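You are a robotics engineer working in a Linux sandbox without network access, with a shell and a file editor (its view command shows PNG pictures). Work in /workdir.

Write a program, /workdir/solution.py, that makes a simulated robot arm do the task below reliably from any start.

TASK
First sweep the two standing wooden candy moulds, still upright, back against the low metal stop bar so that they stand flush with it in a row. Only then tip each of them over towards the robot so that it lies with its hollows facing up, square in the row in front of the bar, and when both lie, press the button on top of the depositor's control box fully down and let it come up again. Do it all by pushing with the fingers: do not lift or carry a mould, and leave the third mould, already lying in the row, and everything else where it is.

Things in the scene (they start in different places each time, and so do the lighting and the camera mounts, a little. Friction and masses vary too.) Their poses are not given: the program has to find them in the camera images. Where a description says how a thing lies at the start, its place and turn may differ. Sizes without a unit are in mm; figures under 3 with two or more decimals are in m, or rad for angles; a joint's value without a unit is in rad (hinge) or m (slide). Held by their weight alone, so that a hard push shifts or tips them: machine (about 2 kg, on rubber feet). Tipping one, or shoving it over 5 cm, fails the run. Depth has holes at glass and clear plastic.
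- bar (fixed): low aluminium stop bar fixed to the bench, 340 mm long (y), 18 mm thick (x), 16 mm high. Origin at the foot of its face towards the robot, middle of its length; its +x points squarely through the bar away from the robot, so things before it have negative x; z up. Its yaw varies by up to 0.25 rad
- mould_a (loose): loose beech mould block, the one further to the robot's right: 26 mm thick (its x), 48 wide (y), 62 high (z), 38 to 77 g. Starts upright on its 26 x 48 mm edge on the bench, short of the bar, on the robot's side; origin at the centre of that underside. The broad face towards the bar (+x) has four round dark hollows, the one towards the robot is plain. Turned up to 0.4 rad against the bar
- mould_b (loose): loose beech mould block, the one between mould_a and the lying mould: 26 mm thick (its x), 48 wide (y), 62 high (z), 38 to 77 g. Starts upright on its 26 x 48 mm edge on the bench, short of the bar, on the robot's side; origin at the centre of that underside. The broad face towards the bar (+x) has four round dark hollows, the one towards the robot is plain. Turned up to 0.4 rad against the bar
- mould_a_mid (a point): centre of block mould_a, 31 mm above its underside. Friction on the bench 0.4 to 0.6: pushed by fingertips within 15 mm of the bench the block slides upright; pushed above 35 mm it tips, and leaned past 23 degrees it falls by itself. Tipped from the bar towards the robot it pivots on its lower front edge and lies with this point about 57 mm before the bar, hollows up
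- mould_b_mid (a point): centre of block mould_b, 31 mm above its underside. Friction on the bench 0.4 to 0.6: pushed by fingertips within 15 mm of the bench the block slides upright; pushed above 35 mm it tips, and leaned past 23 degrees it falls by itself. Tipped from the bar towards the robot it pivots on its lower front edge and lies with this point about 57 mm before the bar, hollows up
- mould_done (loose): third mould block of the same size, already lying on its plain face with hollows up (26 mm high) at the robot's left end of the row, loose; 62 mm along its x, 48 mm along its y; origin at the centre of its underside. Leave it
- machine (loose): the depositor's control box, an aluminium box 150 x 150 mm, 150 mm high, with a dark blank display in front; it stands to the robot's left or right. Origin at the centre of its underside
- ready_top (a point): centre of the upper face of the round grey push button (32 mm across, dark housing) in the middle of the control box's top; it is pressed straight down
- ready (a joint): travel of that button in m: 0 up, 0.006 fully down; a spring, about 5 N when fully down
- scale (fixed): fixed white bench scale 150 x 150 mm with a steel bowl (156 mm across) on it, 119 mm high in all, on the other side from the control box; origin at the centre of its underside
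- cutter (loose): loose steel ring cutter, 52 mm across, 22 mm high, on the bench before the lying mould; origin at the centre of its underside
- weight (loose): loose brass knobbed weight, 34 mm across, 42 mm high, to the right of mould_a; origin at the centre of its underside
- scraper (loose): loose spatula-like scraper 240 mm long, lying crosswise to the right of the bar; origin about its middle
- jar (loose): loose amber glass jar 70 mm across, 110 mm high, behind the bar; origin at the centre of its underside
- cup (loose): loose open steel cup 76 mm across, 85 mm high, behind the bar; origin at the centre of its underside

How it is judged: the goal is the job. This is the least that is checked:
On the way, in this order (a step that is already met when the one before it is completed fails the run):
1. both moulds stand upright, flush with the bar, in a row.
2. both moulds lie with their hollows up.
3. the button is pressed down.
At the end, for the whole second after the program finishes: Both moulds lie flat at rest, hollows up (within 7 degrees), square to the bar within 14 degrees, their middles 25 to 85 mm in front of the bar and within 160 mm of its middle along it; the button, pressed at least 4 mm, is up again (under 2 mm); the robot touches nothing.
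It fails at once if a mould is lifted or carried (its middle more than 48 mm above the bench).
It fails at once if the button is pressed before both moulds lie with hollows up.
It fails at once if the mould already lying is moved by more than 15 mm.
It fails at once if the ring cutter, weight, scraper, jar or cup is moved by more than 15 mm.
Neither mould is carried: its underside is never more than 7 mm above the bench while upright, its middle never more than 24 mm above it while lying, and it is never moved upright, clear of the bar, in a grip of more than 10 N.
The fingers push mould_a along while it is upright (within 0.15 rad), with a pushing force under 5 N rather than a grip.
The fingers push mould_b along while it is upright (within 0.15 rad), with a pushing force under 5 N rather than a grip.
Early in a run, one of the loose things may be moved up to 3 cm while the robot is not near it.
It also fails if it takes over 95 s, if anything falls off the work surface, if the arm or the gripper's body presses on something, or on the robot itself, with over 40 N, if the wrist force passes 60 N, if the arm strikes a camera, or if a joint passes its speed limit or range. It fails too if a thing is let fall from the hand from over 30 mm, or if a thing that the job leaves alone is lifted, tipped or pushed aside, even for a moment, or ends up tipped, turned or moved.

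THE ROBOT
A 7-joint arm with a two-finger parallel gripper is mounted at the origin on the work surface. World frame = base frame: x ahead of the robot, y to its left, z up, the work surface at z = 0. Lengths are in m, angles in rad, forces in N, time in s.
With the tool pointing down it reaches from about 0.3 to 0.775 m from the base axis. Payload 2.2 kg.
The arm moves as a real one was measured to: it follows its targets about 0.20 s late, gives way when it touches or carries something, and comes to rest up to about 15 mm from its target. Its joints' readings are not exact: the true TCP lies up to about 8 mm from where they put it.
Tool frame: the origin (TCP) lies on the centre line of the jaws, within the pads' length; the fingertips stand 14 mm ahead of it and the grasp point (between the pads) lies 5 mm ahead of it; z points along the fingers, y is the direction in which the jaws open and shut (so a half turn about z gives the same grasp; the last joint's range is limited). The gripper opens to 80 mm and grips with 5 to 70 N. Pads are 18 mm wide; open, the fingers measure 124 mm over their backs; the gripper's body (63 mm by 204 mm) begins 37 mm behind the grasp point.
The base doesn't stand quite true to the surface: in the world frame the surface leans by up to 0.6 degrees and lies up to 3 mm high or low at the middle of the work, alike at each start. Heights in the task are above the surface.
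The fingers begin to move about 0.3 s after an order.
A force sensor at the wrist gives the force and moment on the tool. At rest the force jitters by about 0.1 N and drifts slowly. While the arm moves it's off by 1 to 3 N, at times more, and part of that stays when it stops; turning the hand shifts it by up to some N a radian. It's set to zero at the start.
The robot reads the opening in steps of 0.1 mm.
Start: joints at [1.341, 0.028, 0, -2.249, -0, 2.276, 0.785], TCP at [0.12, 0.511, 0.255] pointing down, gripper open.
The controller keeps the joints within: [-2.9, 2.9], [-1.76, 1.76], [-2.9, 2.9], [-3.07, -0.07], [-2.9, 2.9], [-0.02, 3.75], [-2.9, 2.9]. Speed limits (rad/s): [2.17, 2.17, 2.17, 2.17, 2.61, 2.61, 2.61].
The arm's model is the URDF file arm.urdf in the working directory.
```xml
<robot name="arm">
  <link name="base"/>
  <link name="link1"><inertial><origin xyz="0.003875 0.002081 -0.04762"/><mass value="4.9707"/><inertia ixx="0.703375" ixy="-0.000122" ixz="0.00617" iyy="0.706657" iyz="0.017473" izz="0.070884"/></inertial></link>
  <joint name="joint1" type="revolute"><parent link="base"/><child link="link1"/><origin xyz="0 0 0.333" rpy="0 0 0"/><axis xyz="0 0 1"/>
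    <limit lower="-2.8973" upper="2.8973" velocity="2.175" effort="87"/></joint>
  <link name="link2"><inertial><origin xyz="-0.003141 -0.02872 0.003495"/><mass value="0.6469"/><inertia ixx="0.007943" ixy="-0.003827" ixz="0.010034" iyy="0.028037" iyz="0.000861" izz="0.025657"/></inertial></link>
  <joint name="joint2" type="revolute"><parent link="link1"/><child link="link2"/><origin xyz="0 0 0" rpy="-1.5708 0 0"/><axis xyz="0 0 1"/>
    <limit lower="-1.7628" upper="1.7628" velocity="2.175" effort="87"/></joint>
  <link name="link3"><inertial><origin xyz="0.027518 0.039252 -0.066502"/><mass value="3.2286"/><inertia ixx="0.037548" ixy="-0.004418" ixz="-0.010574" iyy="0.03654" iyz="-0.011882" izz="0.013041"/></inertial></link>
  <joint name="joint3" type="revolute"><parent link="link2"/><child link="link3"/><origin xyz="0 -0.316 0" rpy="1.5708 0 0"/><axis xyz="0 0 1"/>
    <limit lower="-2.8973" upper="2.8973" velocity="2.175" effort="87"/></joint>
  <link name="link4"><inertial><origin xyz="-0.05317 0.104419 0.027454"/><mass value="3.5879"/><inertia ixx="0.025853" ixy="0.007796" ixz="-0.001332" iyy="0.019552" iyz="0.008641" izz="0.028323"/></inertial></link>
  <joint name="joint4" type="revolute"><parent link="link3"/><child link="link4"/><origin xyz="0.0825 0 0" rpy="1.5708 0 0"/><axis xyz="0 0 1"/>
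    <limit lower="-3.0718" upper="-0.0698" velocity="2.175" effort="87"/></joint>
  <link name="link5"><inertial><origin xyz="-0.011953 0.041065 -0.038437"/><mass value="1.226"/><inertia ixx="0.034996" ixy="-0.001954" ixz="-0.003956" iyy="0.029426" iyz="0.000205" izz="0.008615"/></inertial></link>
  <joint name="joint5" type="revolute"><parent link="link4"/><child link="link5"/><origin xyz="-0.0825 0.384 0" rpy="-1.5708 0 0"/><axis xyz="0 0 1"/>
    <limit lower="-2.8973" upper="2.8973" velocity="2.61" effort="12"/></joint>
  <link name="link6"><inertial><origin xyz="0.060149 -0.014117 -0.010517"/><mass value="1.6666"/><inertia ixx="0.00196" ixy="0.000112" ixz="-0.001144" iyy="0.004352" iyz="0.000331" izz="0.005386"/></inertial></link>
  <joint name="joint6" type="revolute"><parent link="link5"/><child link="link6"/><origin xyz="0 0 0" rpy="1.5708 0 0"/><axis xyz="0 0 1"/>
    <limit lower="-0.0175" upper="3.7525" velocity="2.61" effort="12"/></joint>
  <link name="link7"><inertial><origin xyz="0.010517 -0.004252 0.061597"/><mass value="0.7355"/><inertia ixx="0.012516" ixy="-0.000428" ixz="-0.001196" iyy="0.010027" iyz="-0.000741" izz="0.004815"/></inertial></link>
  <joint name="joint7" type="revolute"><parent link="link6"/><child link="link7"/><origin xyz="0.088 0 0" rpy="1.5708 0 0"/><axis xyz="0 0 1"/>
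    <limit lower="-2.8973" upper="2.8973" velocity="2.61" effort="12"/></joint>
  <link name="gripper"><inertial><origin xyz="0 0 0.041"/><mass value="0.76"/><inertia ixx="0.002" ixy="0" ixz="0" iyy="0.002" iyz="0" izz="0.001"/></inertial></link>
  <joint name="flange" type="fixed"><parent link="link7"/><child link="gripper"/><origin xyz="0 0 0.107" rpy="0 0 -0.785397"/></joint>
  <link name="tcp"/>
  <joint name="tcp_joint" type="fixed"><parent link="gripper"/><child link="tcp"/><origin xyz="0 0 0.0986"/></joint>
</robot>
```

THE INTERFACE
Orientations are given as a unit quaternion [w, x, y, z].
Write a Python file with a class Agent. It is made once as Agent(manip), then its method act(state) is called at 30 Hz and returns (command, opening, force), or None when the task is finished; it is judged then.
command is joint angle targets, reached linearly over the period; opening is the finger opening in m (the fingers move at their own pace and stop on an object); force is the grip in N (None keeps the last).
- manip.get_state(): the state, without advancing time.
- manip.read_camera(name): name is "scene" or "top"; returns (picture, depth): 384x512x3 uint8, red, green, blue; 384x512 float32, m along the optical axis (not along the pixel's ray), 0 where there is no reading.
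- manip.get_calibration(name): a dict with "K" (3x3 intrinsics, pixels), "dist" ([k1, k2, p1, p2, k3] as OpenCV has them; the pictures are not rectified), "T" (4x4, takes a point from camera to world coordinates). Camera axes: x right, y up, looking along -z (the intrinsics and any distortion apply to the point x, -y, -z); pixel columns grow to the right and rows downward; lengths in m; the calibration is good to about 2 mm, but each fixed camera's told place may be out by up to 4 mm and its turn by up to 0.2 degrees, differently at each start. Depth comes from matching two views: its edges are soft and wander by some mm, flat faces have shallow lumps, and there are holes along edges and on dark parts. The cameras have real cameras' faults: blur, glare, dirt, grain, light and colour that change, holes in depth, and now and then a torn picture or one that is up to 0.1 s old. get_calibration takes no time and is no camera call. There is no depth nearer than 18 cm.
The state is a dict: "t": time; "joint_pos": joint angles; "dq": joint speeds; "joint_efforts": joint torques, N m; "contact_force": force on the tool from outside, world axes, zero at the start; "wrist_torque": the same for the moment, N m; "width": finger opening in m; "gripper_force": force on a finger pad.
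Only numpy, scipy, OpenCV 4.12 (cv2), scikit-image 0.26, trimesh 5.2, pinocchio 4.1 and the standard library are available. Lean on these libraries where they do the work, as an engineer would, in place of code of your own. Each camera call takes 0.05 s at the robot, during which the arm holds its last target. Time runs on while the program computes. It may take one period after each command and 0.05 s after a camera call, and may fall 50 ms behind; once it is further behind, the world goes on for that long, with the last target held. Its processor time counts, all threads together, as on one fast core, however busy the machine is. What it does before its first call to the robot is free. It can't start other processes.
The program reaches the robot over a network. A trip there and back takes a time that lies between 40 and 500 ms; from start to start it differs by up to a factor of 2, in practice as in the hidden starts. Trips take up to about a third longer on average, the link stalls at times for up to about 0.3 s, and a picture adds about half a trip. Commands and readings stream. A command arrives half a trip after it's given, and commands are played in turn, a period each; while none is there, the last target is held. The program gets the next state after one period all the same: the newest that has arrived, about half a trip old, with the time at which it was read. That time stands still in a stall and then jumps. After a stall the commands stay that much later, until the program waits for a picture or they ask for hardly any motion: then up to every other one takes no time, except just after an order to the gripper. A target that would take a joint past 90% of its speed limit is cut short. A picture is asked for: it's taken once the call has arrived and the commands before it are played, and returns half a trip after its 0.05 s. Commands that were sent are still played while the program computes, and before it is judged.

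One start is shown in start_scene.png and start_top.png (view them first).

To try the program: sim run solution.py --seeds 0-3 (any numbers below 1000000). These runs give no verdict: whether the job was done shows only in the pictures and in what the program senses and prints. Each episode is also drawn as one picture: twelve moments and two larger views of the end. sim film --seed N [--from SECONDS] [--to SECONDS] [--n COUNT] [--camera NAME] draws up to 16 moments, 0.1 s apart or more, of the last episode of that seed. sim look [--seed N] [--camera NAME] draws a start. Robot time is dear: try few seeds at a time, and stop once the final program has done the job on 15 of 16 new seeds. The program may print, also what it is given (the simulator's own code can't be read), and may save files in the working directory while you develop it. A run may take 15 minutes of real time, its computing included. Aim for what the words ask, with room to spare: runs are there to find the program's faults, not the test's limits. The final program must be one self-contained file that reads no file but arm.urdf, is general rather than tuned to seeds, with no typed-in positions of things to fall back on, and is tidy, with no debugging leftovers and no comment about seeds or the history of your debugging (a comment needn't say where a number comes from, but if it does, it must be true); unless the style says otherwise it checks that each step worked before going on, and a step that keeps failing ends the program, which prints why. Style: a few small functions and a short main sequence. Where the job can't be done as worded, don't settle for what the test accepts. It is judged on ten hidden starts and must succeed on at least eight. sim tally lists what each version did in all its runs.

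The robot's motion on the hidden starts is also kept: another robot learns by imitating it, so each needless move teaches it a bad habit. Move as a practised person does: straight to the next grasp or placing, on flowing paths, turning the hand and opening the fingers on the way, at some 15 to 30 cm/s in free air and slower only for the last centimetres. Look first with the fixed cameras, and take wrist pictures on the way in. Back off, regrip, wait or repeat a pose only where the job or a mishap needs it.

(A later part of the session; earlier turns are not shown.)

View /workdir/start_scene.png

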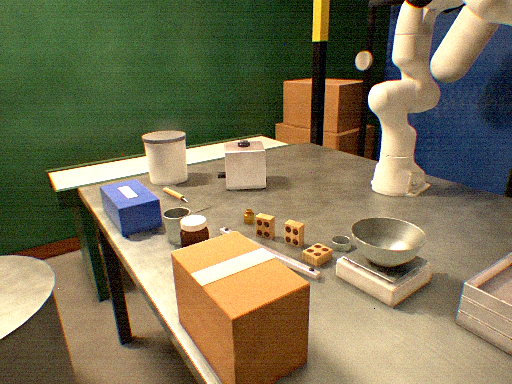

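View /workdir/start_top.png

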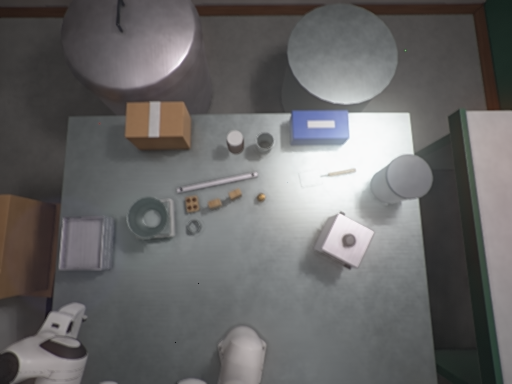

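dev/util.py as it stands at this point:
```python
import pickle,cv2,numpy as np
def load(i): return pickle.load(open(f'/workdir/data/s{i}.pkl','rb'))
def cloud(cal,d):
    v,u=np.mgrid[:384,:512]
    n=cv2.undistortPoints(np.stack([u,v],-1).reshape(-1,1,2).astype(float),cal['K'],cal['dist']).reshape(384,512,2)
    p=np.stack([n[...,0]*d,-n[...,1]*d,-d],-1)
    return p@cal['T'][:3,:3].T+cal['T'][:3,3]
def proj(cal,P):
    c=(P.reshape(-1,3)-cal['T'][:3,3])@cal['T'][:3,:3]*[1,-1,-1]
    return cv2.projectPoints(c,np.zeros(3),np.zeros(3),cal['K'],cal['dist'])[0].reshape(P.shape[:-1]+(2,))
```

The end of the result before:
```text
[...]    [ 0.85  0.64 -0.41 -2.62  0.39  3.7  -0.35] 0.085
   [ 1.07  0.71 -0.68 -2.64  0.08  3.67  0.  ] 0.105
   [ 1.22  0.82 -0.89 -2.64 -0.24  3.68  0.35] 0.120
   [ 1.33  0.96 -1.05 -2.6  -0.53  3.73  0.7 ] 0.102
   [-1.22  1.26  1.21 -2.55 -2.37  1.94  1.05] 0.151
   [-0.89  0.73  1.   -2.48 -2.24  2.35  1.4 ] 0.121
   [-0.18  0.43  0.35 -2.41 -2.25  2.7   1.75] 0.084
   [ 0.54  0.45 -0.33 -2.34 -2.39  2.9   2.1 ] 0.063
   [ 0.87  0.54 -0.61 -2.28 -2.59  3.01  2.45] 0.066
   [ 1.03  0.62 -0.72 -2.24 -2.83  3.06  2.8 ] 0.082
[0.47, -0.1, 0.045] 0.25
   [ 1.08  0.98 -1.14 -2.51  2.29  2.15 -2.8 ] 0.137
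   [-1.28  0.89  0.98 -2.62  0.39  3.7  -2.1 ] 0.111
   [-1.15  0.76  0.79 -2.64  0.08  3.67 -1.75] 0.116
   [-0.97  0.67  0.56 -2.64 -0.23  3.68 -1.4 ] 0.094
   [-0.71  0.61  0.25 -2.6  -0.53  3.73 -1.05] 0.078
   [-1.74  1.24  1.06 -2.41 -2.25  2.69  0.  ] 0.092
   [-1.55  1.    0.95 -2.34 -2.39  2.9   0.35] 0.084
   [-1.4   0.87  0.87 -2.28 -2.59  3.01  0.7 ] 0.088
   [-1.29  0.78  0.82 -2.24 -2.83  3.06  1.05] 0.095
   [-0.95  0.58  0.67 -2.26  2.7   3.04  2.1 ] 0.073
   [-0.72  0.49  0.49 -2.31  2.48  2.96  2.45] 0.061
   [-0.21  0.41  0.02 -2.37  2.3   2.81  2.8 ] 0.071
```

```bash
cd /workdir; cat > dev/p1.py <<'E'
from util import *
G=.004;X0,Y0=.2,-.7;NX,NY=170,350
def level(P,ok):
    m=ok&(abs(P[...,2])<.02)&(P[...,0]>.25)&(P[...,0]<.8)&(abs(P[...,1])<.5)
    p=P[m]
    for tol in(.012,.006,.005):
        c=np.linalg.lstsq(np.c_[p[:,:2],np.ones(len(p))],p[:,2],rcond=None)[0]
        p=p[abs(p[:,:2]@c[:2]+c[2]-p[:,2])<tol]
    return c
def hmap(d,cam):
    D=np.array([b for a,b in d[cam]]);n=(D>0).sum(0);D=D.sum(0)/np.maximum(n,1)
    P=cloud(d['cal'][cam],D);c=level(P,n>0);P[...,2]-=P[...,:2]@c[:2]+c[2]
    p=P[n>0];i=np.round((p[:,:2]-[X0,Y0])/G).astype(int);k=(i>=0).all(1)&(i<[NX,NY]).all(1)
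    H=np.full((NX,NY),-1.);np.maximum.at(H,(i[k,0],i[k,1]),p[k,2])
    return H,c
if __name__=='__main__':
    rows=[]
    for s in range(12):
        d=load(s);r=[]
        for cam in('top','scene'):
            H,c=hmap(d,cam);print(s,cam,np.round([c[0],c[1],c@[.55,0,1]],4))
            h=cv2.applyColorMap(np.clip((H+.01)/.21*255,0,255).astype(np.uint8),cv2.COLORMAP_TURBO);h[H==-1]=0
            r.append(h[::-1,::-1])
        rows.append(np.hstack(r))
    cv2.imwrite('pics/z.png',cv2.resize(np.vstack([np.hstack(rows[2*i:2*i+2]) for i in range(6)]),None,fx=1.4,fy=1.4,interpolation=0))
    r=[]
    for s in range(12):
        d=load(s);cal=d['cal']['top'];H,c=hmap(d,'top')
        k=cv2.blur((abs(H-.15)<.01).astype(np.float32),(30,30));i=np.unravel_index(k.argmax(),k.shape);p=np.array([X0+i[0]*G,Y0+i[1]*G,.15]);print(p)
        o=[]
        for cam in('top','scene'):
            u,v=proj(d['cal'][cam],p).astype(int);o.append(cv2.resize(d[cam][0][0][v-25:v+25,u-25:u+25,::-1],None,fx=5,fy=5,interpolation=cv2.INTER_CUBIC))
        r.append(np.hstack(o))
    cv2.imwrite('pics/z2.png',np.vstack([np.hstack(r[3*i:3*i+3]) for i in range(4)]))
E
python dev/p1.py
```

View /workdir/pics/z.png

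View /workdir/pics/z2.png

```text
0 top [-0.0081 -0.0002 -0.0014]
0 scene [-0.0102  0.0008  0.0027]
1 top [-0.007   0.0033 -0.003 ]
1 scene [-0.0074  0.0008 -0.0065]
2 top [-0.0061 -0.0036  0.0016]
2 scene [-0.005  -0.003  -0.0022]
3 top [-0.0068 -0.0001 -0.0004]
3 scene [-0.0072 -0.0028 -0.0004]
4 top [-0.0072 -0.0014 -0.0076]
4 scene [-0.0096  0.0004  0.0027]
5 top [-0.0039 -0.0015  0.0024]
5 scene [-0.0061  0.0016 -0.0045]
6 top [-0.0044 -0.005   0.0053]
6 scene [-0.0067 -0.002   0.0018]
7 top [-0.007  -0.001  -0.0056]
7 scene [-0.0031 -0.0059 -0.0003]
8 top [-0.0058 -0.0018  0.0077]
8 scene [-0.0093 -0.0003 -0.002 ]
9 top [-0.006  -0.0018  0.0042]
9 scene [-0.0038 -0.0007 -0.0034]
10 top [-0.0096 -0.0019  0.0005]
10 scene [-0.0091 -0.0013  0.0029]
11 top [-0.0088  0.002   0.0002]
11 scene [-0.0028 -0.0016  0.0008]
[ 0.416 -0.464  0.15 ]
[ 0.476 -0.46   0.15 ]
[0.516 0.348 0.15 ]
[0.408 0.396 0.15 ]
[ 0.448 -0.396  0.15 ]
[ 0.428 -0.276  0.15 ]
[0.412 0.312 0.15 ]
[ 0.396 -0.44   0.15 ]
[0.38  0.348 0.15 ]
[ 0.468 -0.456  0.15 ]
[0.416 0.336 0.15 ]
[0.44  0.308 0.15 ]
```

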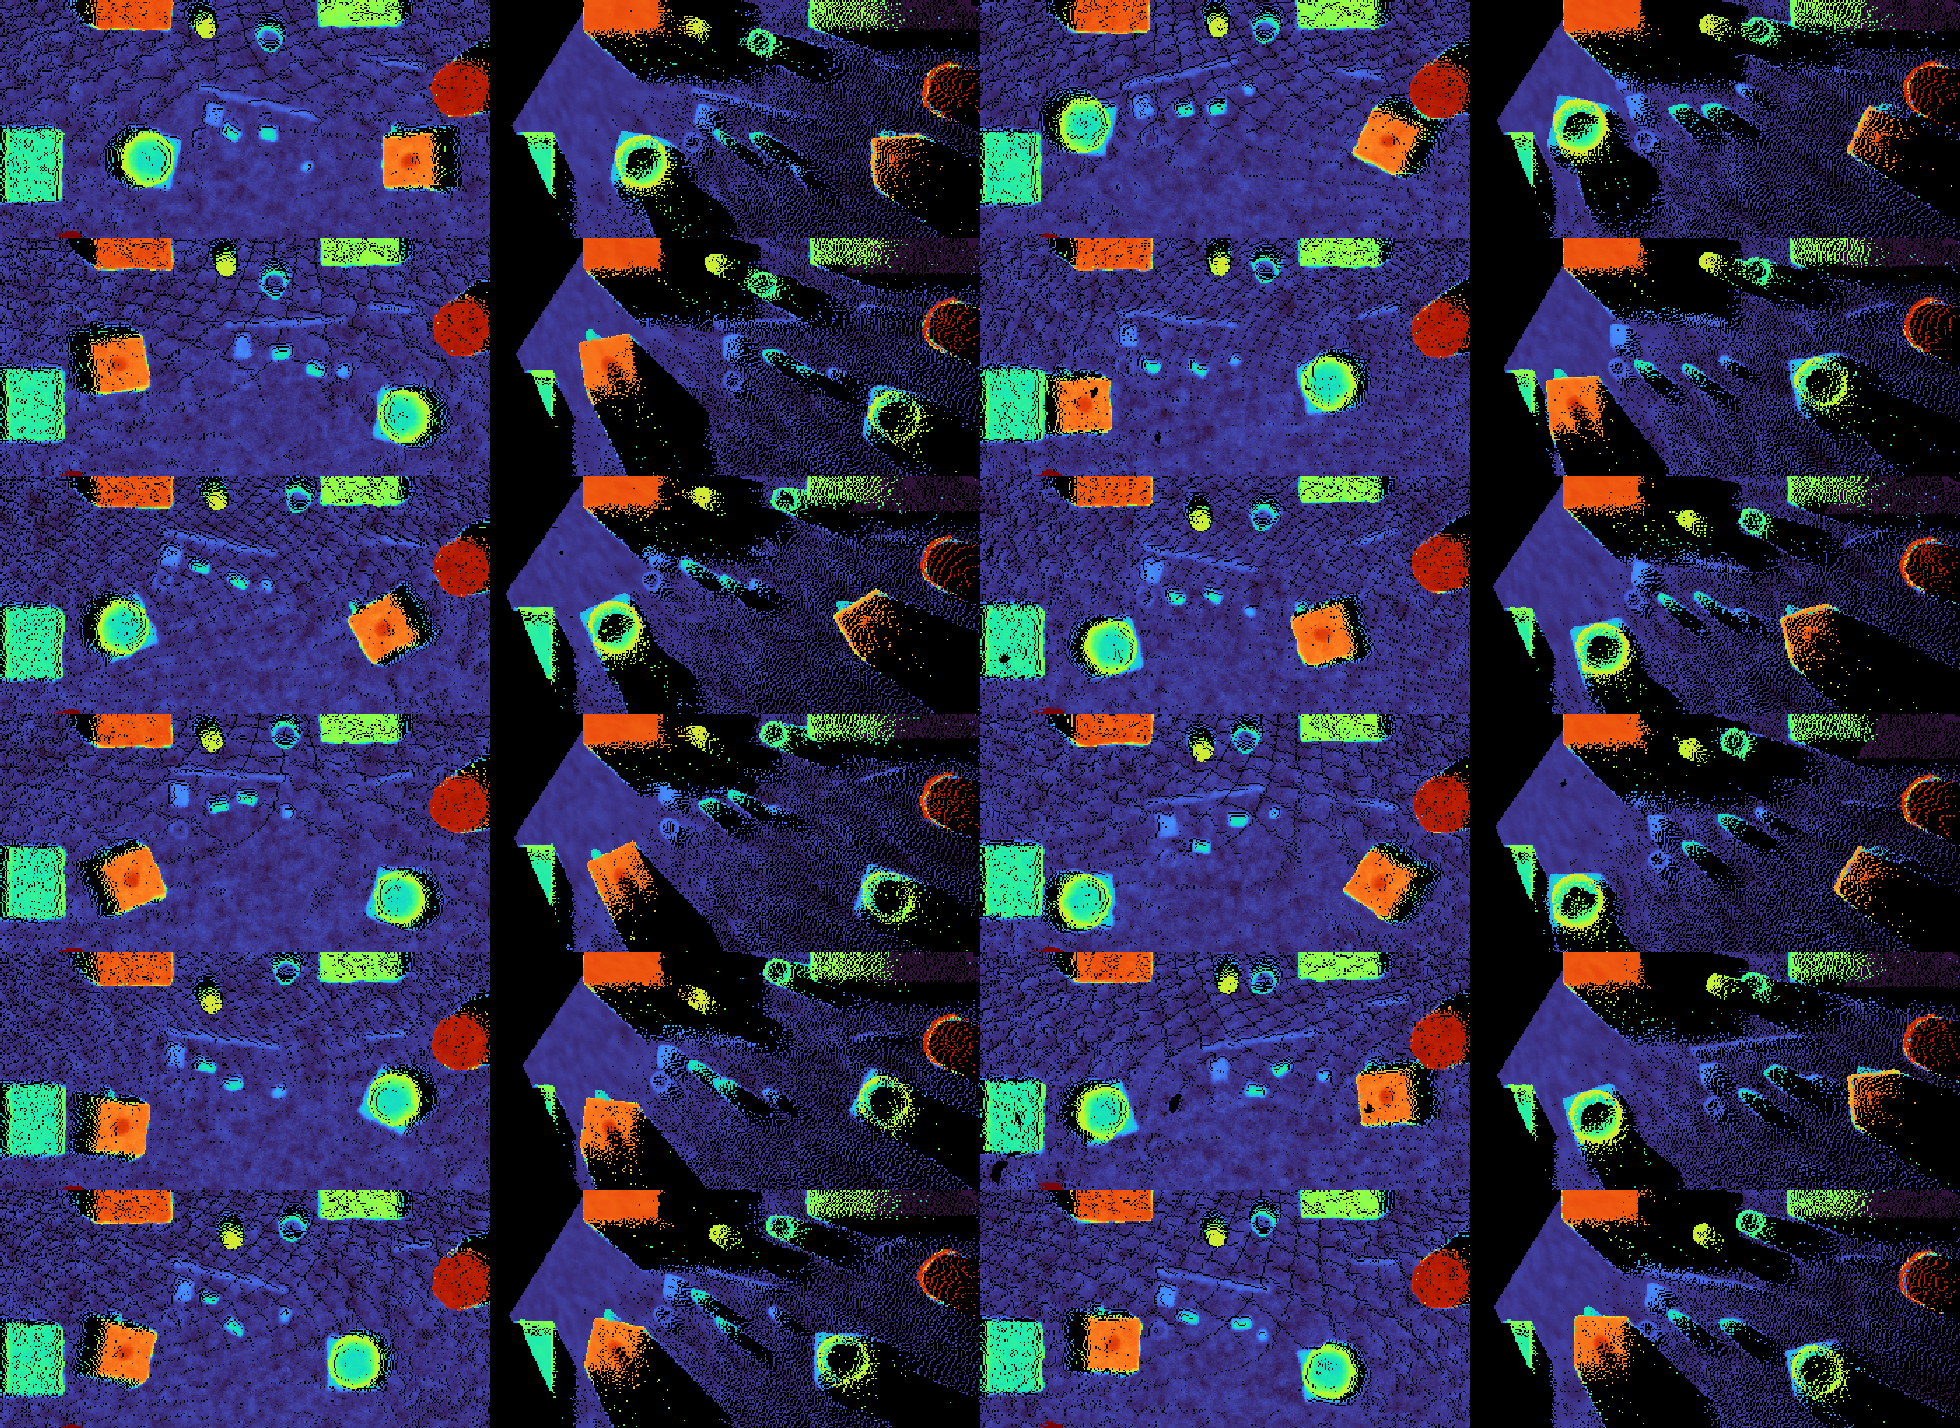

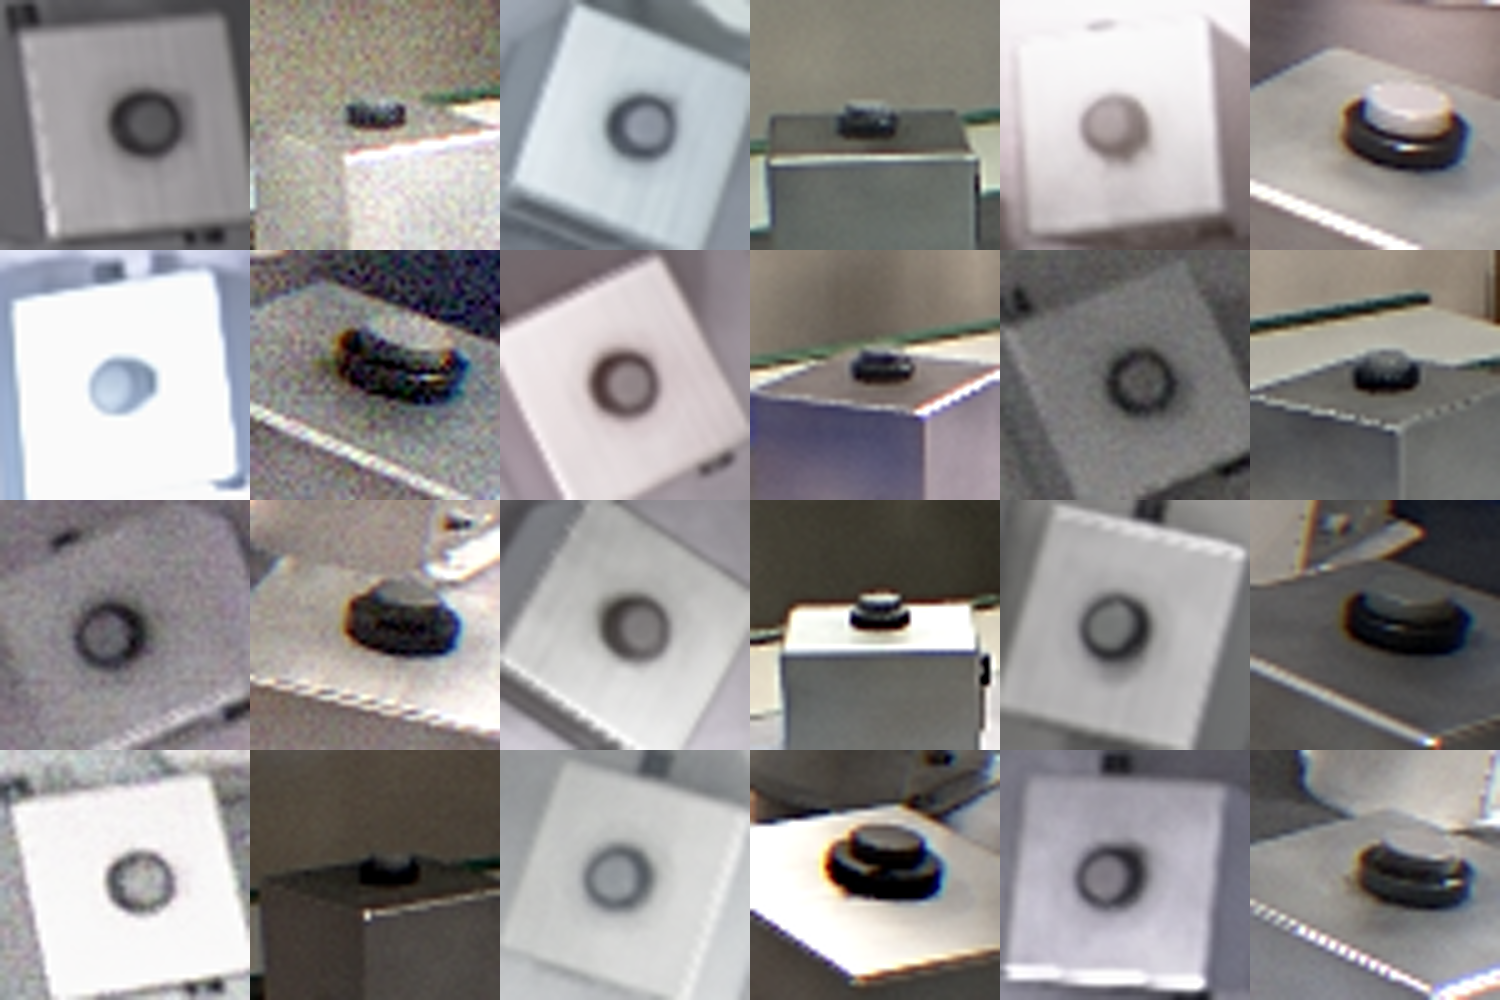

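```bash
cd /workdir; cat > dev/per.py <<'E'
import cv2
import numpy as np

MOULD_THICK, MOULD_WIDE, MOULD_HIGH = 0.026, 0.048, 0.062
BAR_THICK, BAR_LONG, BAR_HIGH = 0.018, 0.340, 0.016
BOX_SIDE, BOX_HIGH, HOUSING_WIDE, BUTTON_HIGH = 0.150, 0.150, 0.048, 0.168
WORLD = np.zeros(3)

class Failure(Exception): pass

def to_world(frame, x, y):
    c, s = np.cos(frame[2]), np.sin(frame[2])
    return np.array([frame[0] + c * x - s * y, frame[1] + s * x + c * y])

class Camera:
    def __init__(self, manip, name):
        self.manip, self.name = manip, name
        cal = manip.get_calibration(name)
        self.K, self.dist = cal["K"], cal["dist"]
        self.R, self.origin = cal["T"][:3, :3] * [1, -1, -1], cal["T"][:3, 3]
        pixels = np.mgrid[:384, :512][::-1].reshape(2, -1).T.astype(float)
        flat = cv2.undistortPoints(pixels[:, None], self.K, self.dist).reshape(384, 512, 2)
        self.rays = (np.dstack([flat, np.ones((384, 512))]) @ self.R.T).astype(np.float32)
        self.bench = None

    def look(self, count):
        shots = [self.manip.read_camera(self.name) for _ in range(count)]
        self.colour = np.mean([s[0] for s in shots], axis=0, dtype=np.float32)
        depths = np.array([s[1] for s in shots])
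        with np.errstate(invalid="ignore"):
            depth = depths.sum(0) / (depths > 0).sum(0, dtype=np.float32)
        self.points = self.rays * depth[..., None] + self.origin.astype(np.float32)
        if self.bench is None:
            p = self.points[::3, ::3].reshape(-1, 3)
            p = p[(abs(p[:, 2]) < 0.025) & (np.hypot(p[:, 0] - 0.5, p[:, 1]) < 0.35)]
            for tolerance in (0.012, 0.007, 0.006):
                xy1 = np.c_[p[:, :2], np.ones(len(p))]
                self.bench = np.linalg.lstsq(xy1, p[:, 2], rcond=None)[0]
                p = p[abs(xy1 @ self.bench - p[:, 2]) < tolerance]
        self.height = (self.points[..., 2] - self.points[..., :2] @ self.bench[:2] - self.bench[2]).astype(np.float32)

    def plan(self, frame, xs, ys, level):
        def corner(x, y):
            p = to_world(frame, x, y)
            return (np.r_[p, p @ self.bench[:2] + self.bench[2] + level] - self.origin) @ self.R
        first = corner(xs[0], ys[0])
        to_camera = np.c_[corner(xs[0], ys[1]) - first, corner(xs[1], ys[0]) - first, first]
        u, v = cv2.initUndistortRectifyMap(self.K, self.dist, np.linalg.inv(to_camera), np.eye(3), (len(ys), len(xs)), cv2.CV_32FC1)
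        return cv2.remap(self.colour, u, v, cv2.INTER_LINEAR), cv2.remap(self.height, u, v, cv2.INTER_NEAREST)

def best_rectangle(score, xs, ys, size, yaws, rim):
    step = xs[1] - xs[0]
    half = np.array(size) / 2
    turn = np.sin(np.abs(yaws).max())
    nx, ny = np.ceil((half + turn * half[::-1] + 1.5 * rim) / step).astype(int)
    x, y = np.mgrid[-nx:nx + 1, -ny:ny + 1].astype(np.float32) * step
    best = (-np.inf,)
    for yaw in yaws:
        c, s = np.cos(yaw), np.sin(yaw)
        outside = np.maximum(abs(c * x + s * y) - half[0], abs(c * y - s * x) - half[1])
        inner = np.clip(0.5 - outside / step, 0, 1)
        border = np.clip(0.5 - (outside - rim) / step, 0, 1) - inner
        fit = cv2.filter2D(score.astype(np.float32), -1, (inner / inner.sum() - border / border.sum()).astype(np.float32), borderType=cv2.BORDER_CONSTANT)
        i, j = np.unravel_index(fit.argmax(), fit.shape)
        best = max(best, (fit[i, j], xs[i], ys[j], yaw))
    return np.array(best[1:]), best[0]

def find_bar(top):
    xs, ys = np.arange(0.35, 0.80, 0.004), np.arange(-0.40, 0.40, 0.004)
    height = np.nan_to_num(top.plan(WORLD, xs, ys, BAR_HIGH)[1])
    rough, fit = best_rectangle(np.clip(height, -0.005, BAR_HIGH), xs, ys, (BAR_THICK, BAR_LONG), np.arange(-0.3, 0.31, 0.04), 0.012)
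    xs, ys = np.arange(-0.03, 0.03, 0.001), np.arange(-0.21, 0.21, 0.001)
    height = np.nan_to_num(top.plan(rough, xs, ys, BAR_HIGH)[1])
    (x, y, yaw), fit = best_rectangle(np.clip(height, -0.005, BAR_HIGH), xs, ys, (BAR_THICK, BAR_LONG), np.arange(-0.04, 0.041, 0.008), 0.008)
    return np.r_[to_world(rough, x - BAR_THICK / 2, y), rough[2] + yaw], fit

def woodiness(colour):
    warmth = (colour[..., 0] - colour[..., 2]) / (colour.sum(2) + 30)
    warmth -= np.median(warmth)
    return np.clip(warmth / max(np.percentile(warmth, 98), 0.02) * 1.5, 0, 1)

def find_moulds(top, bar, standing, count):
    size, high = ((MOULD_THICK + .006, MOULD_WIDE), MOULD_HIGH) if standing else ((MOULD_HIGH, MOULD_WIDE), MOULD_THICK)
    xs, ys = np.arange(-0.22, 0.03, 0.002), np.arange(-0.20, 0.22, 0.002)
    colour, height = top.plan(bar, xs, ys, high / 2)
    wood = woodiness(colour)
    level = cv2.blur((abs(height - high) < 0.012).astype(np.float32), (5, 5))
    score = wood * (cv2.dilate(level, np.ones((7, 7))) > 0.5)
    found = []
    for _ in range(count):
        pose, fit = best_rectangle(score, xs, ys, size, np.arange(-0.6, 0.61, 0.05), 0.008)
        found.append(np.r_[pose, fit])
        score[np.hypot(xs[:, None] - pose[0], ys - pose[1]) < 0.032] = 0
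    return found, wood

def find_button(top):
    xs, ys = np.arange(0.15, 0.72, 0.006), np.arange(-0.70, 0.70, 0.006)
    height = top.plan(WORLD, xs, ys, BOX_HIGH)[1]
    lid = np.where(np.isnan(height), 0.4, abs(height - BOX_HIGH - 0.005) < 0.02)
    box, fit = best_rectangle(lid, xs, ys, (BOX_SIDE, BOX_SIDE), np.arange(-0.8, 0.8, 0.2), 0.02)
    xs = np.arange(-0.06, 0.06, 0.001)
    grey = top.plan(box, xs, xs, BOX_HIGH + 0.008)[0].mean(2)
    radius = np.hypot(*np.mgrid[-34:35, -34:35]) / 1000
    housing, rim = (radius < HOUSING_WIDE / 2) & (radius > .012), (radius > HOUSING_WIDE / 2) & (radius < 0.034)
    dark = cv2.filter2D(np.log(grey + 10), -1, rim / rim.sum() - housing / housing.sum())[35:-35, 35:-35]
    i, j = np.unravel_index(dark.argmax(), dark.shape)
    return to_world(box, xs[35 + i], xs[35 + j]), box, fit, dark.max()
E
cat > dev/p2.py <<'E'
from util import *
from per import *
import time
cv2.setNumThreads(1)
np.set_printoptions(precision=3,suppress=True,linewidth=200)
class Fake:
    def __init__(s,d):s.d=d;s.i=0
    def get_calibration(s,n):return s.d['cal'][n]
    def read_camera(s,n):s.i+=1;return s.d[n][s.i%len(s.d[n])]
if __name__=='__main__':
  ims=[]
  for s in range(12):
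    c=Camera(Fake(load(s)),'top')
    for k in range(3):
        t=time.time();c.look(1);t1=time.time();bar,f=find_bar(c);t2=time.time();m,w=find_moulds(c,bar,True,2);t3=time.time();l,_=find_moulds(c,bar,False,1);b=find_button(c)
        m.sort(key=lambda a:a[1])
        print(s,bar,'%.4f'%f,*m,*l,b[0],b[0]-b[1][:2],'%.2f %.2f'%b[2:])
    im=cv2.resize(cv2.cvtColor((w*255).astype(np.uint8),cv2.COLOR_GRAY2BGR),None,fx=2,fy=2)
    for p,sz in zip(m+l,[(26,48),(26,48),(62,48)]):
        pts=np.array([to_world(p,a*sz[0]/2e3,b*sz[1]/2e3) for a,b in[(1,1),(1,-1),(-1,-1),(-1,1)]])
        cv2.polylines(im,[((pts-[-.22,-.2])*1000+.5)[:,::-1].round().astype(np.int32)],True,(0,0,255))
    ims.append(im[::-1,::-1])
  print(t1-t,t2-t1,t3-t2,time.time()-t3)
  cv2.imwrite('pics/z.png',np.vstack([np.hstack(ims[3*i:3*i+3]) for i in range(4)]))
E
python dev/p2.py
```

View /workdir/pics/z.png

```text
0 [ 0.577 -0.031 -0.26 ] 0.0068 [-0.07  -0.056  0.15   0.77 ] [-0.094  0.048 -0.35   0.759] [-0.054  0.11   0.     0.719] [ 0.42  -0.471] [ 0.    -0.005] 0.85 0.57
0 [ 0.579 -0.029 -0.244] 0.0071 [-0.072 -0.056  0.05   0.805] [-0.094  0.048 -0.35   0.792] [-0.054  0.11  -0.1    0.69 ] [ 0.42  -0.471] [ 0.    -0.005] 0.85 0.57
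0 [ 0.579 -0.033 -0.244] 0.0068 [-0.07  -0.054  0.1    0.841] [-0.096  0.05  -0.3    0.781] [-0.054  0.114 -0.1    0.691] [ 0.42  -0.471] [ 0.    -0.005] 0.85 0.57
1 [0.66 0.12 0.22] 0.0073 [-0.11  -0.076  0.15   0.703] [-0.094  0.014 -0.05   0.745] [-0.054  0.134 -0.15   0.548] [ 0.478 -0.467] [ 0.004 -0.007] 0.85 0.44
1 [0.659 0.122 0.228] 0.0078 [-0.108 -0.076  0.05   0.828] [-0.092  0.014  0.05   0.795] [-0.052  0.124  0.1    0.544] [ 0.478 -0.467] [ 0.004 -0.007] 0.84 0.44
1 [0.66  0.123 0.22 ] 0.0068 [-0.11  -0.08   0.05   0.798] [-0.092  0.014  0.05   0.803] [-0.048  0.13  -0.25   0.48 ] [ 0.477 -0.466] [-0.003 -0.006] 0.83 0.44
2 [ 0.628 -0.118  0.028] 0.0077 [-0.13  -0.08  -0.4    0.779] [-0.078  0.016  0.05   0.791] [-0.06   0.124  0.15   0.622] [0.517 0.356] [0.001 0.   ] 0.80 0.32
2 [ 0.628 -0.113  0.028] 0.0076 [-0.128 -0.086 -0.2    0.801] [-0.076  0.01   0.05   0.826] [-0.06   0.12   0.05   0.616] [0.517 0.356] [0.001 0.   ] 0.76 0.32
2 [ 0.628 -0.114  0.028] 0.0072 [-0.128 -0.084 -0.2    0.749] [-0.08   0.01   0.05   0.811] [-0.06   0.12   0.1    0.614] [0.517 0.356] [0.001 0.   ] 0.85 0.32
3 [ 0.64   0.135 -0.116] 0.0069 [-0.128 -0.076 -0.35   0.797] [-0.136  0.058 -0.2    0.821] [-0.056  0.132  0.     0.626] [0.403 0.4  ] [0.001 0.002] 0.71 0.22
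3 [ 0.638  0.139 -0.108] 0.0074 [-0.128 -0.078 -0.35   0.811] [-0.132  0.06  -0.2    0.796] [-0.052  0.13   0.1    0.667] [0.403 0.4  ] [-0.005  0.002] 0.52 0.22
3 [ 0.638  0.115 -0.124] 0.0065 [-0.128 -0.056 -0.35   0.787] [-0.136  0.082 -0.2    0.81 ] [-0.058  0.154  0.05   0.682] [0.403 0.4  ] [0.001 0.002] 0.64 0.22
4 [ 0.68   0.075 -0.196] 0.0078 [-0.088 -0.074 -0.2    0.758] [-0.068  0.04  -0.1    0.876] [-0.054  0.136  0.     0.571] [ 0.446 -0.393] [0.002 0.001] 0.81 0.57
4 [ 0.679  0.077 -0.196] 0.0072 [-0.088 -0.078 -0.3    0.808] [-0.066  0.038 -0.05   0.783] [-0.052  0.132 -0.05   0.602] [ 0.446 -0.393] [0.002 0.001] 0.83 0.57
4 [ 0.679  0.074 -0.196] 0.0075 [-0.088 -0.074 -0.3    0.74 ] [-0.07   0.042  0.05   0.882] [-0.054  0.136  0.05   0.572] [ 0.446 -0.393] [ 0.002 -0.005] 0.83 0.57
5 [ 0.634  0.073 -0.204] 0.0075 [-0.086 -0.058 -0.25   0.838] [-0.114  0.046 -0.2    0.804] [-0.054  0.124  0.     0.616] [ 0.426 -0.281] [ 0.    -0.007] 0.81 0.49
5 [ 0.634  0.068 -0.196] 0.0067 [-0.09  -0.052 -0.25   0.836] [-0.116  0.046 -0.2    0.764] [-0.054  0.13   0.     0.641] [ 0.425 -0.281] [-0.001 -0.001] 0.82 0.50
5 [ 0.636  0.08  -0.196] 0.0070 [-0.09  -0.064 -0.25   0.858] [-0.114  0.038 -0.25   0.825] [-0.054  0.118  0.     0.599] [ 0.426 -0.282] [ 0.006 -0.002] 0.81 0.48
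6 [ 0.695  0.047 -0.06 ] 0.0067 [-0.052 -0.06  -0.1    0.795] [-0.08   0.022  0.2    0.828] [-0.058  0.138 -0.05   0.554] [0.408 0.319] [-0.     0.005] 0.83 0.56
6 [ 0.695  0.046 -0.068] 0.0073 [-0.052 -0.058 -0.05   0.776] [-0.08   0.024  0.25   0.771] [-0.06   0.138  0.1    0.562] [0.408 0.319] [-0.     0.005] 0.85 0.54
6 [ 0.695  0.048 -0.076] 0.0076 [-0.054 -0.06  -0.15   0.747] [-0.08   0.022  0.25   0.767] [-0.06   0.134  0.1    0.574] [0.408 0.319] [-0.     0.005] 0.84 0.53
7 [0.633 0.054 0.148] 0.0072 [-0.07  -0.082 -0.15   0.81 ] [-0.13   0.034 -0.3    0.847] [-0.052  0.122  0.     0.525] [ 0.397 -0.443] [ 0.001 -0.007] 0.77 0.54
7 [0.635 0.05  0.132] 0.0069 [-0.07  -0.082  0.05   0.835] [-0.128  0.034 -0.3    0.817] [-0.056  0.126 -0.15   0.528] [ 0.398 -0.443] [ 0.002 -0.001] 0.81 0.53
7 [0.635 0.054 0.14 ] 0.0071 [-0.072 -0.082 -0.05   0.795] [-0.132  0.032 -0.25   0.833] [-0.062  0.12   0.1    0.585] [ 0.397 -0.443] [ 0.001 -0.007] 0.85 0.54
8 [ 0.62   0.063 -0.148] 0.0083 [-0.114 -0.052  0.35   0.836] [-0.074  0.034 -0.1    0.82 ] [-0.062  0.122  0.05   0.604] [0.378 0.352] [0.    0.008] 0.80 0.55
8 [ 0.62   0.062 -0.132] 0.0074 [-0.114 -0.046  0.25   0.846] [-0.07   0.038 -0.1    0.799] [-0.056  0.126 -0.05   0.732] [0.378 0.352] [0.    0.008] 0.80 0.55
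8 [ 0.619  0.065 -0.132] 0.0080 [-0.114 -0.05   0.25   0.86 ] [-0.07   0.034 -0.05   0.77 ] [-0.056  0.122  0.     0.658] [0.378 0.352] [0.    0.002] 0.80 0.55
9 [ 0.617 -0.102  0.14 ] 0.0073 [-0.08  -0.05   0.35   0.742] [-0.132  0.028 -0.1    0.768] [-0.058  0.128  0.     0.738] [ 0.464 -0.461] [ 0.002 -0.007] 0.69 0.55
9 [ 0.619 -0.101  0.132] 0.0085 [-0.08  -0.054  0.35   0.716] [-0.134  0.026 -0.25   0.762] [-0.06   0.126  0.05   0.69 ] [ 0.465 -0.46 ] [ 0.003 -0.006] 0.72 0.54
9 [ 0.617 -0.098  0.14 ] 0.0072 [-0.08  -0.054  0.35   0.742] [-0.134  0.024 -0.2    0.78 ] [-0.058  0.122  0.05   0.688] [ 0.465 -0.46 ] [-0.003 -0.006] 0.75 0.53
10 [0.801 0.33  0.02 ] 0.0066 [ 0.002 -0.104  0.4    0.647] [-0.004 -0.048 -0.2    0.607] [-0.2   -0.154 -0.6    0.658] [0.416 0.34 ] [0.002 0.008] 0.83 0.35
10 [ 0.623  0.046 -0.236] 0.0072 [-0.13  -0.05  -0.35   0.827] [-0.066  0.042  0.05   0.818] [-0.054  0.122  0.1    0.514] [0.415 0.34 ] [0.001 0.002] 0.84 0.35
10 [ 0.621  0.043 -0.236] 0.0076 [-0.126 -0.044 -0.35   0.765] [-0.062  0.046 -0.1    0.842] [-0.058  0.122  0.1    0.585] [0.415 0.34 ] [0.001 0.002] 0.81 0.34
11 [ 0.611  0.033 -0.164] 0.0074 [-0.1   -0.098  0.2    0.826] [-0.108  0.052  0.1    0.771] [-0.056  0.122  0.1    0.528] [0.44  0.317] [0.002 0.003] 0.84 0.53
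11 [ 0.61   0.037 -0.18 ] 0.0078 [-0.098 -0.102  0.35   0.809] [-0.106  0.046 -0.05   0.792] [-0.056  0.118  0.1    0.626] [0.44  0.317] [0.002 0.003] 0.85 0.53
11 [ 0.61   0.036 -0.18 ] 0.0073 [-0.098 -0.102  0.3    0.769] [-0.104  0.05  -0.15   0.825] [-0.054  0.12   0.     0.599] [0.44  0.317] [ 0.002 -0.003] 0.83 0.53
0.003091573715209961 0.05002403259277344 0.06670761108398438 0.04869794845581055
```

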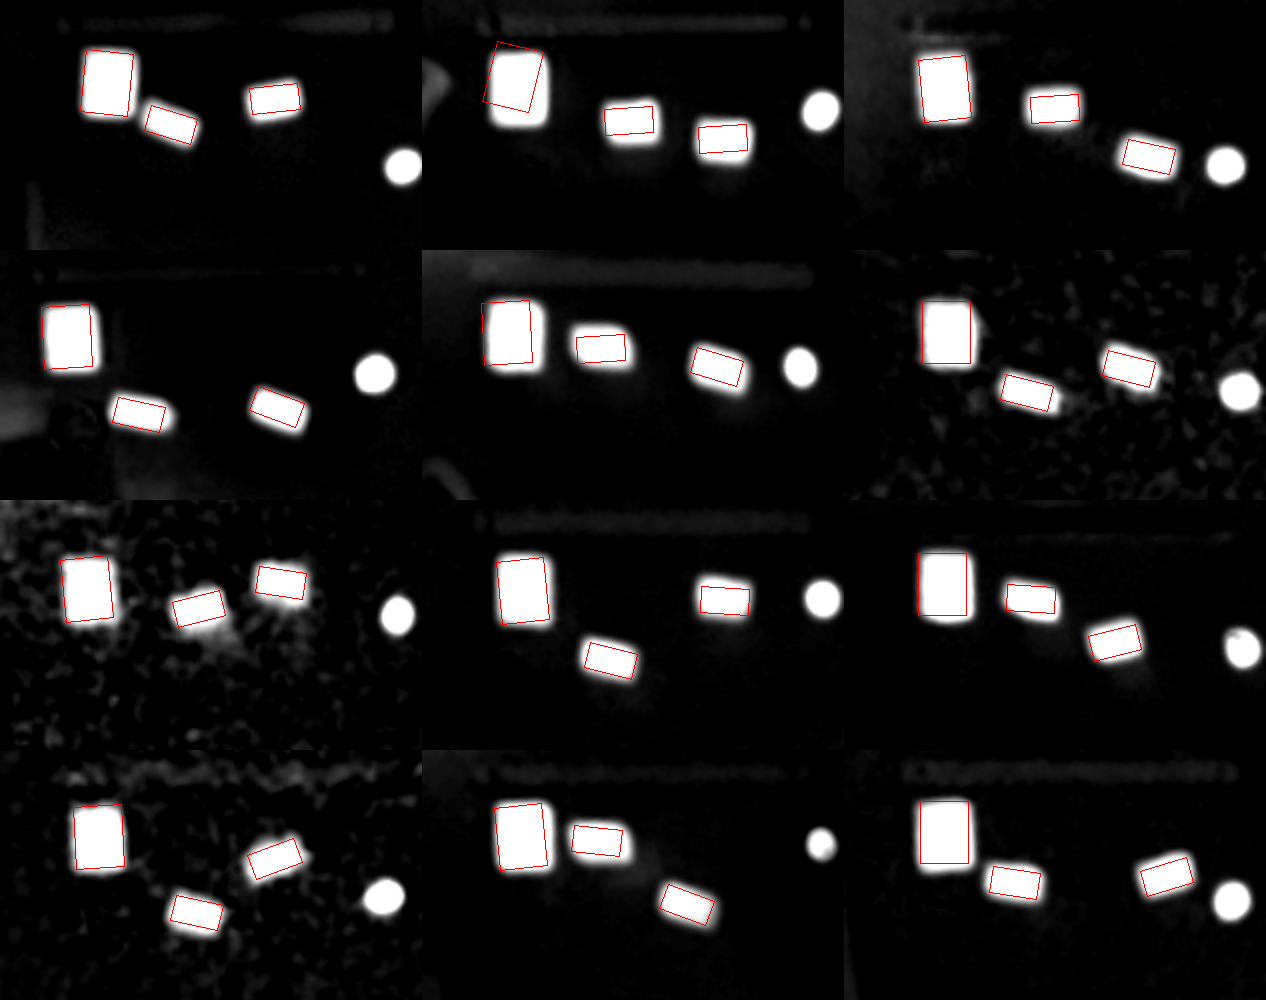

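```bash
cd /workdir; cat > dev/idle.py <<'E'
import numpy as np, pickle, time
class Agent:
    def __init__(s, m): s.m=m;s.d={'cal':{c:m.get_calibration(c) for c in('scene','top')},'top':[],'t':[]};s.n=0;s.q=None
    def act(s, st):
        if s.q is None:s.q=st['joint_pos']
        if s.n%10==0: s.d['top'].append(s.m.read_camera('top'));s.d['t'].append(s.m.get_state()['t'])
        s.n+=1
        if st['t']<10:return s.q,.08,None
        pickle.dump(s.d,open('/workdir/data/i%d.pkl'%time.time_ns(),'wb'))
E
sim run dev/idle.py --seeds 12-19 | grep ran; cat > dev/a4.py <<'E'
from util import *
import glob
ims=[]
for f in sorted(glob.glob('data/i*.pkl')):
    d=pickle.load(open(f,'rb'));I=np.array([cv2.GaussianBlur(np.log(a.astype(np.float32)+20),(0,0),1)-cv2.GaussianBlur(np.log(a.astype(np.float32)+20),(0,0),12) for a,b in d['top']])
    df=cv2.blur(abs(I[-2:].mean(0)-I[:2].mean(0)).max(2),(5,5))[110:300,60:440];v,u=np.unravel_index(df.argmax(),df.shape)
    print(u,v,'%.2f'%df.max(),' '.join('%.1f:%.2f'%(t,abs(i-I[0])[v+108:v+113,u+58:u+63].max(2).mean()) for t,i in zip(d['t'],I)))
    ims.append(np.hstack([d['top'][k][0][110:300,60:440,::-1] for k in(0,-1)]))
cv2.imwrite('pics/z.png',np.vstack([np.hstack(ims[2*i:2*i+2]) for i in range(4)]))
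E
python dev/a4.py
```

View /workdir/pics/z.png

```text
seed 12: ran (11.42 s)
seed 13: ran (11.4 s)
seed 14: ran (11.44 s)
seed 15: ran (11.5 s)
seed 16: ran (11.5 s)
seed 17: ran (11.41 s)
seed 18: ran (11.42 s)
seed 19: ran (11.39 s)
276 62 0.05 0.2:0.00 0.7:0.11 1.3:0.05 1.9:0.05 2.5:0.13 3.0:0.01 3.6:0.12 4.2:0.05 4.7:0.01 5.3:0.10 5.9:0.08 6.5:0.02 7.0:0.13 7.6:0.11 8.2:0.01 8.8:0.13 9.3:0.02 9.9:0.01
71 31 0.02 0.1:0.00 0.7:0.01 1.3:0.03 1.8:0.02 2.4:0.02 3.1:0.01 3.6:0.03 4.2:0.01 4.7:0.02 5.3:0.02 5.8:0.03 6.4:0.02 6.9:0.02 7.5:0.02 8.0:0.01 8.6:0.02 9.2:0.03 9.7:0.03
375 175 0.11 0.1:0.00 0.7:0.12 1.2:0.09 1.7:0.08 2.3:0.06 2.8:0.09 3.3:0.07 3.8:0.07 4.4:0.08 4.9:0.10 5.5:0.08 6.0:0.08 6.5:0.08 7.1:0.07 7.7:0.06 8.2:0.09 8.7:0.08 9.2:0.09 9.8:0.09
0 96 0.02 0.1:0.00 0.6:0.03 1.1:0.03 1.6:0.02 2.1:0.02 2.6:0.02 3.1:0.03 3.6:0.03 4.1:0.03 4.6:0.03 5.0:0.02 5.5:0.03 6.0:0.02 6.5:0.03 7.1:0.02 7.6:0.01 8.1:0.02 8.6:0.02 9.1:0.02 9.6:0.02 10.1:0.02
84 140 0.01 0.1:0.00 0.7:0.04 1.2:0.01 1.8:0.00 2.3:0.04 2.8:0.01 3.4:0.00 3.9:0.04 4.4:0.02 4.9:0.00 5.5:0.03 6.1:0.02 6.7:0.00 7.2:0.04 7.7:0.01 8.3:0.00 8.8:0.04 9.3:0.01 9.9:0.00
375 45 0.01 0.2:0.00 0.7:0.01 1.3:0.01 1.9:0.02 2.6:0.02 3.2:0.02 3.7:0.01 4.3:0.01 4.8:0.01 5.4:0.02 5.9:0.02 6.5:0.02 7.0:0.01 7.6:0.02 8.2:0.02 8.7:0.01 9.3:0.02 9.8:0.01
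0 106 0.11 0.1:0.00 0.6:0.07 1.1:0.15 1.6:0.07 2.1:0.08 2.6:0.12 3.1:0.11 3.6:0.08 4.1:0.09 4.6:0.10 5.1:0.10 5.6:0.12 6.1:0.09 6.6:0.11 7.1:0.07 7.6:0.07 8.1:0.07 8.6:0.06 9.1:0.09 9.6:0.10 10.1:0.15
103 169 0.00 0.1:0.00 0.6:0.00 1.1:0.01 1.6:0.00 2.1:0.01 2.8:0.00 3.3:0.00 3.8:0.00 4.3:0.00 4.8:0.01 5.3:0.01 5.9:0.00 6.4:0.00 6.9:0.01 7.4:0.00 7.9:0.00 8.4:0.01 8.9:0.00 9.4:0.00 9.9:0.00
```

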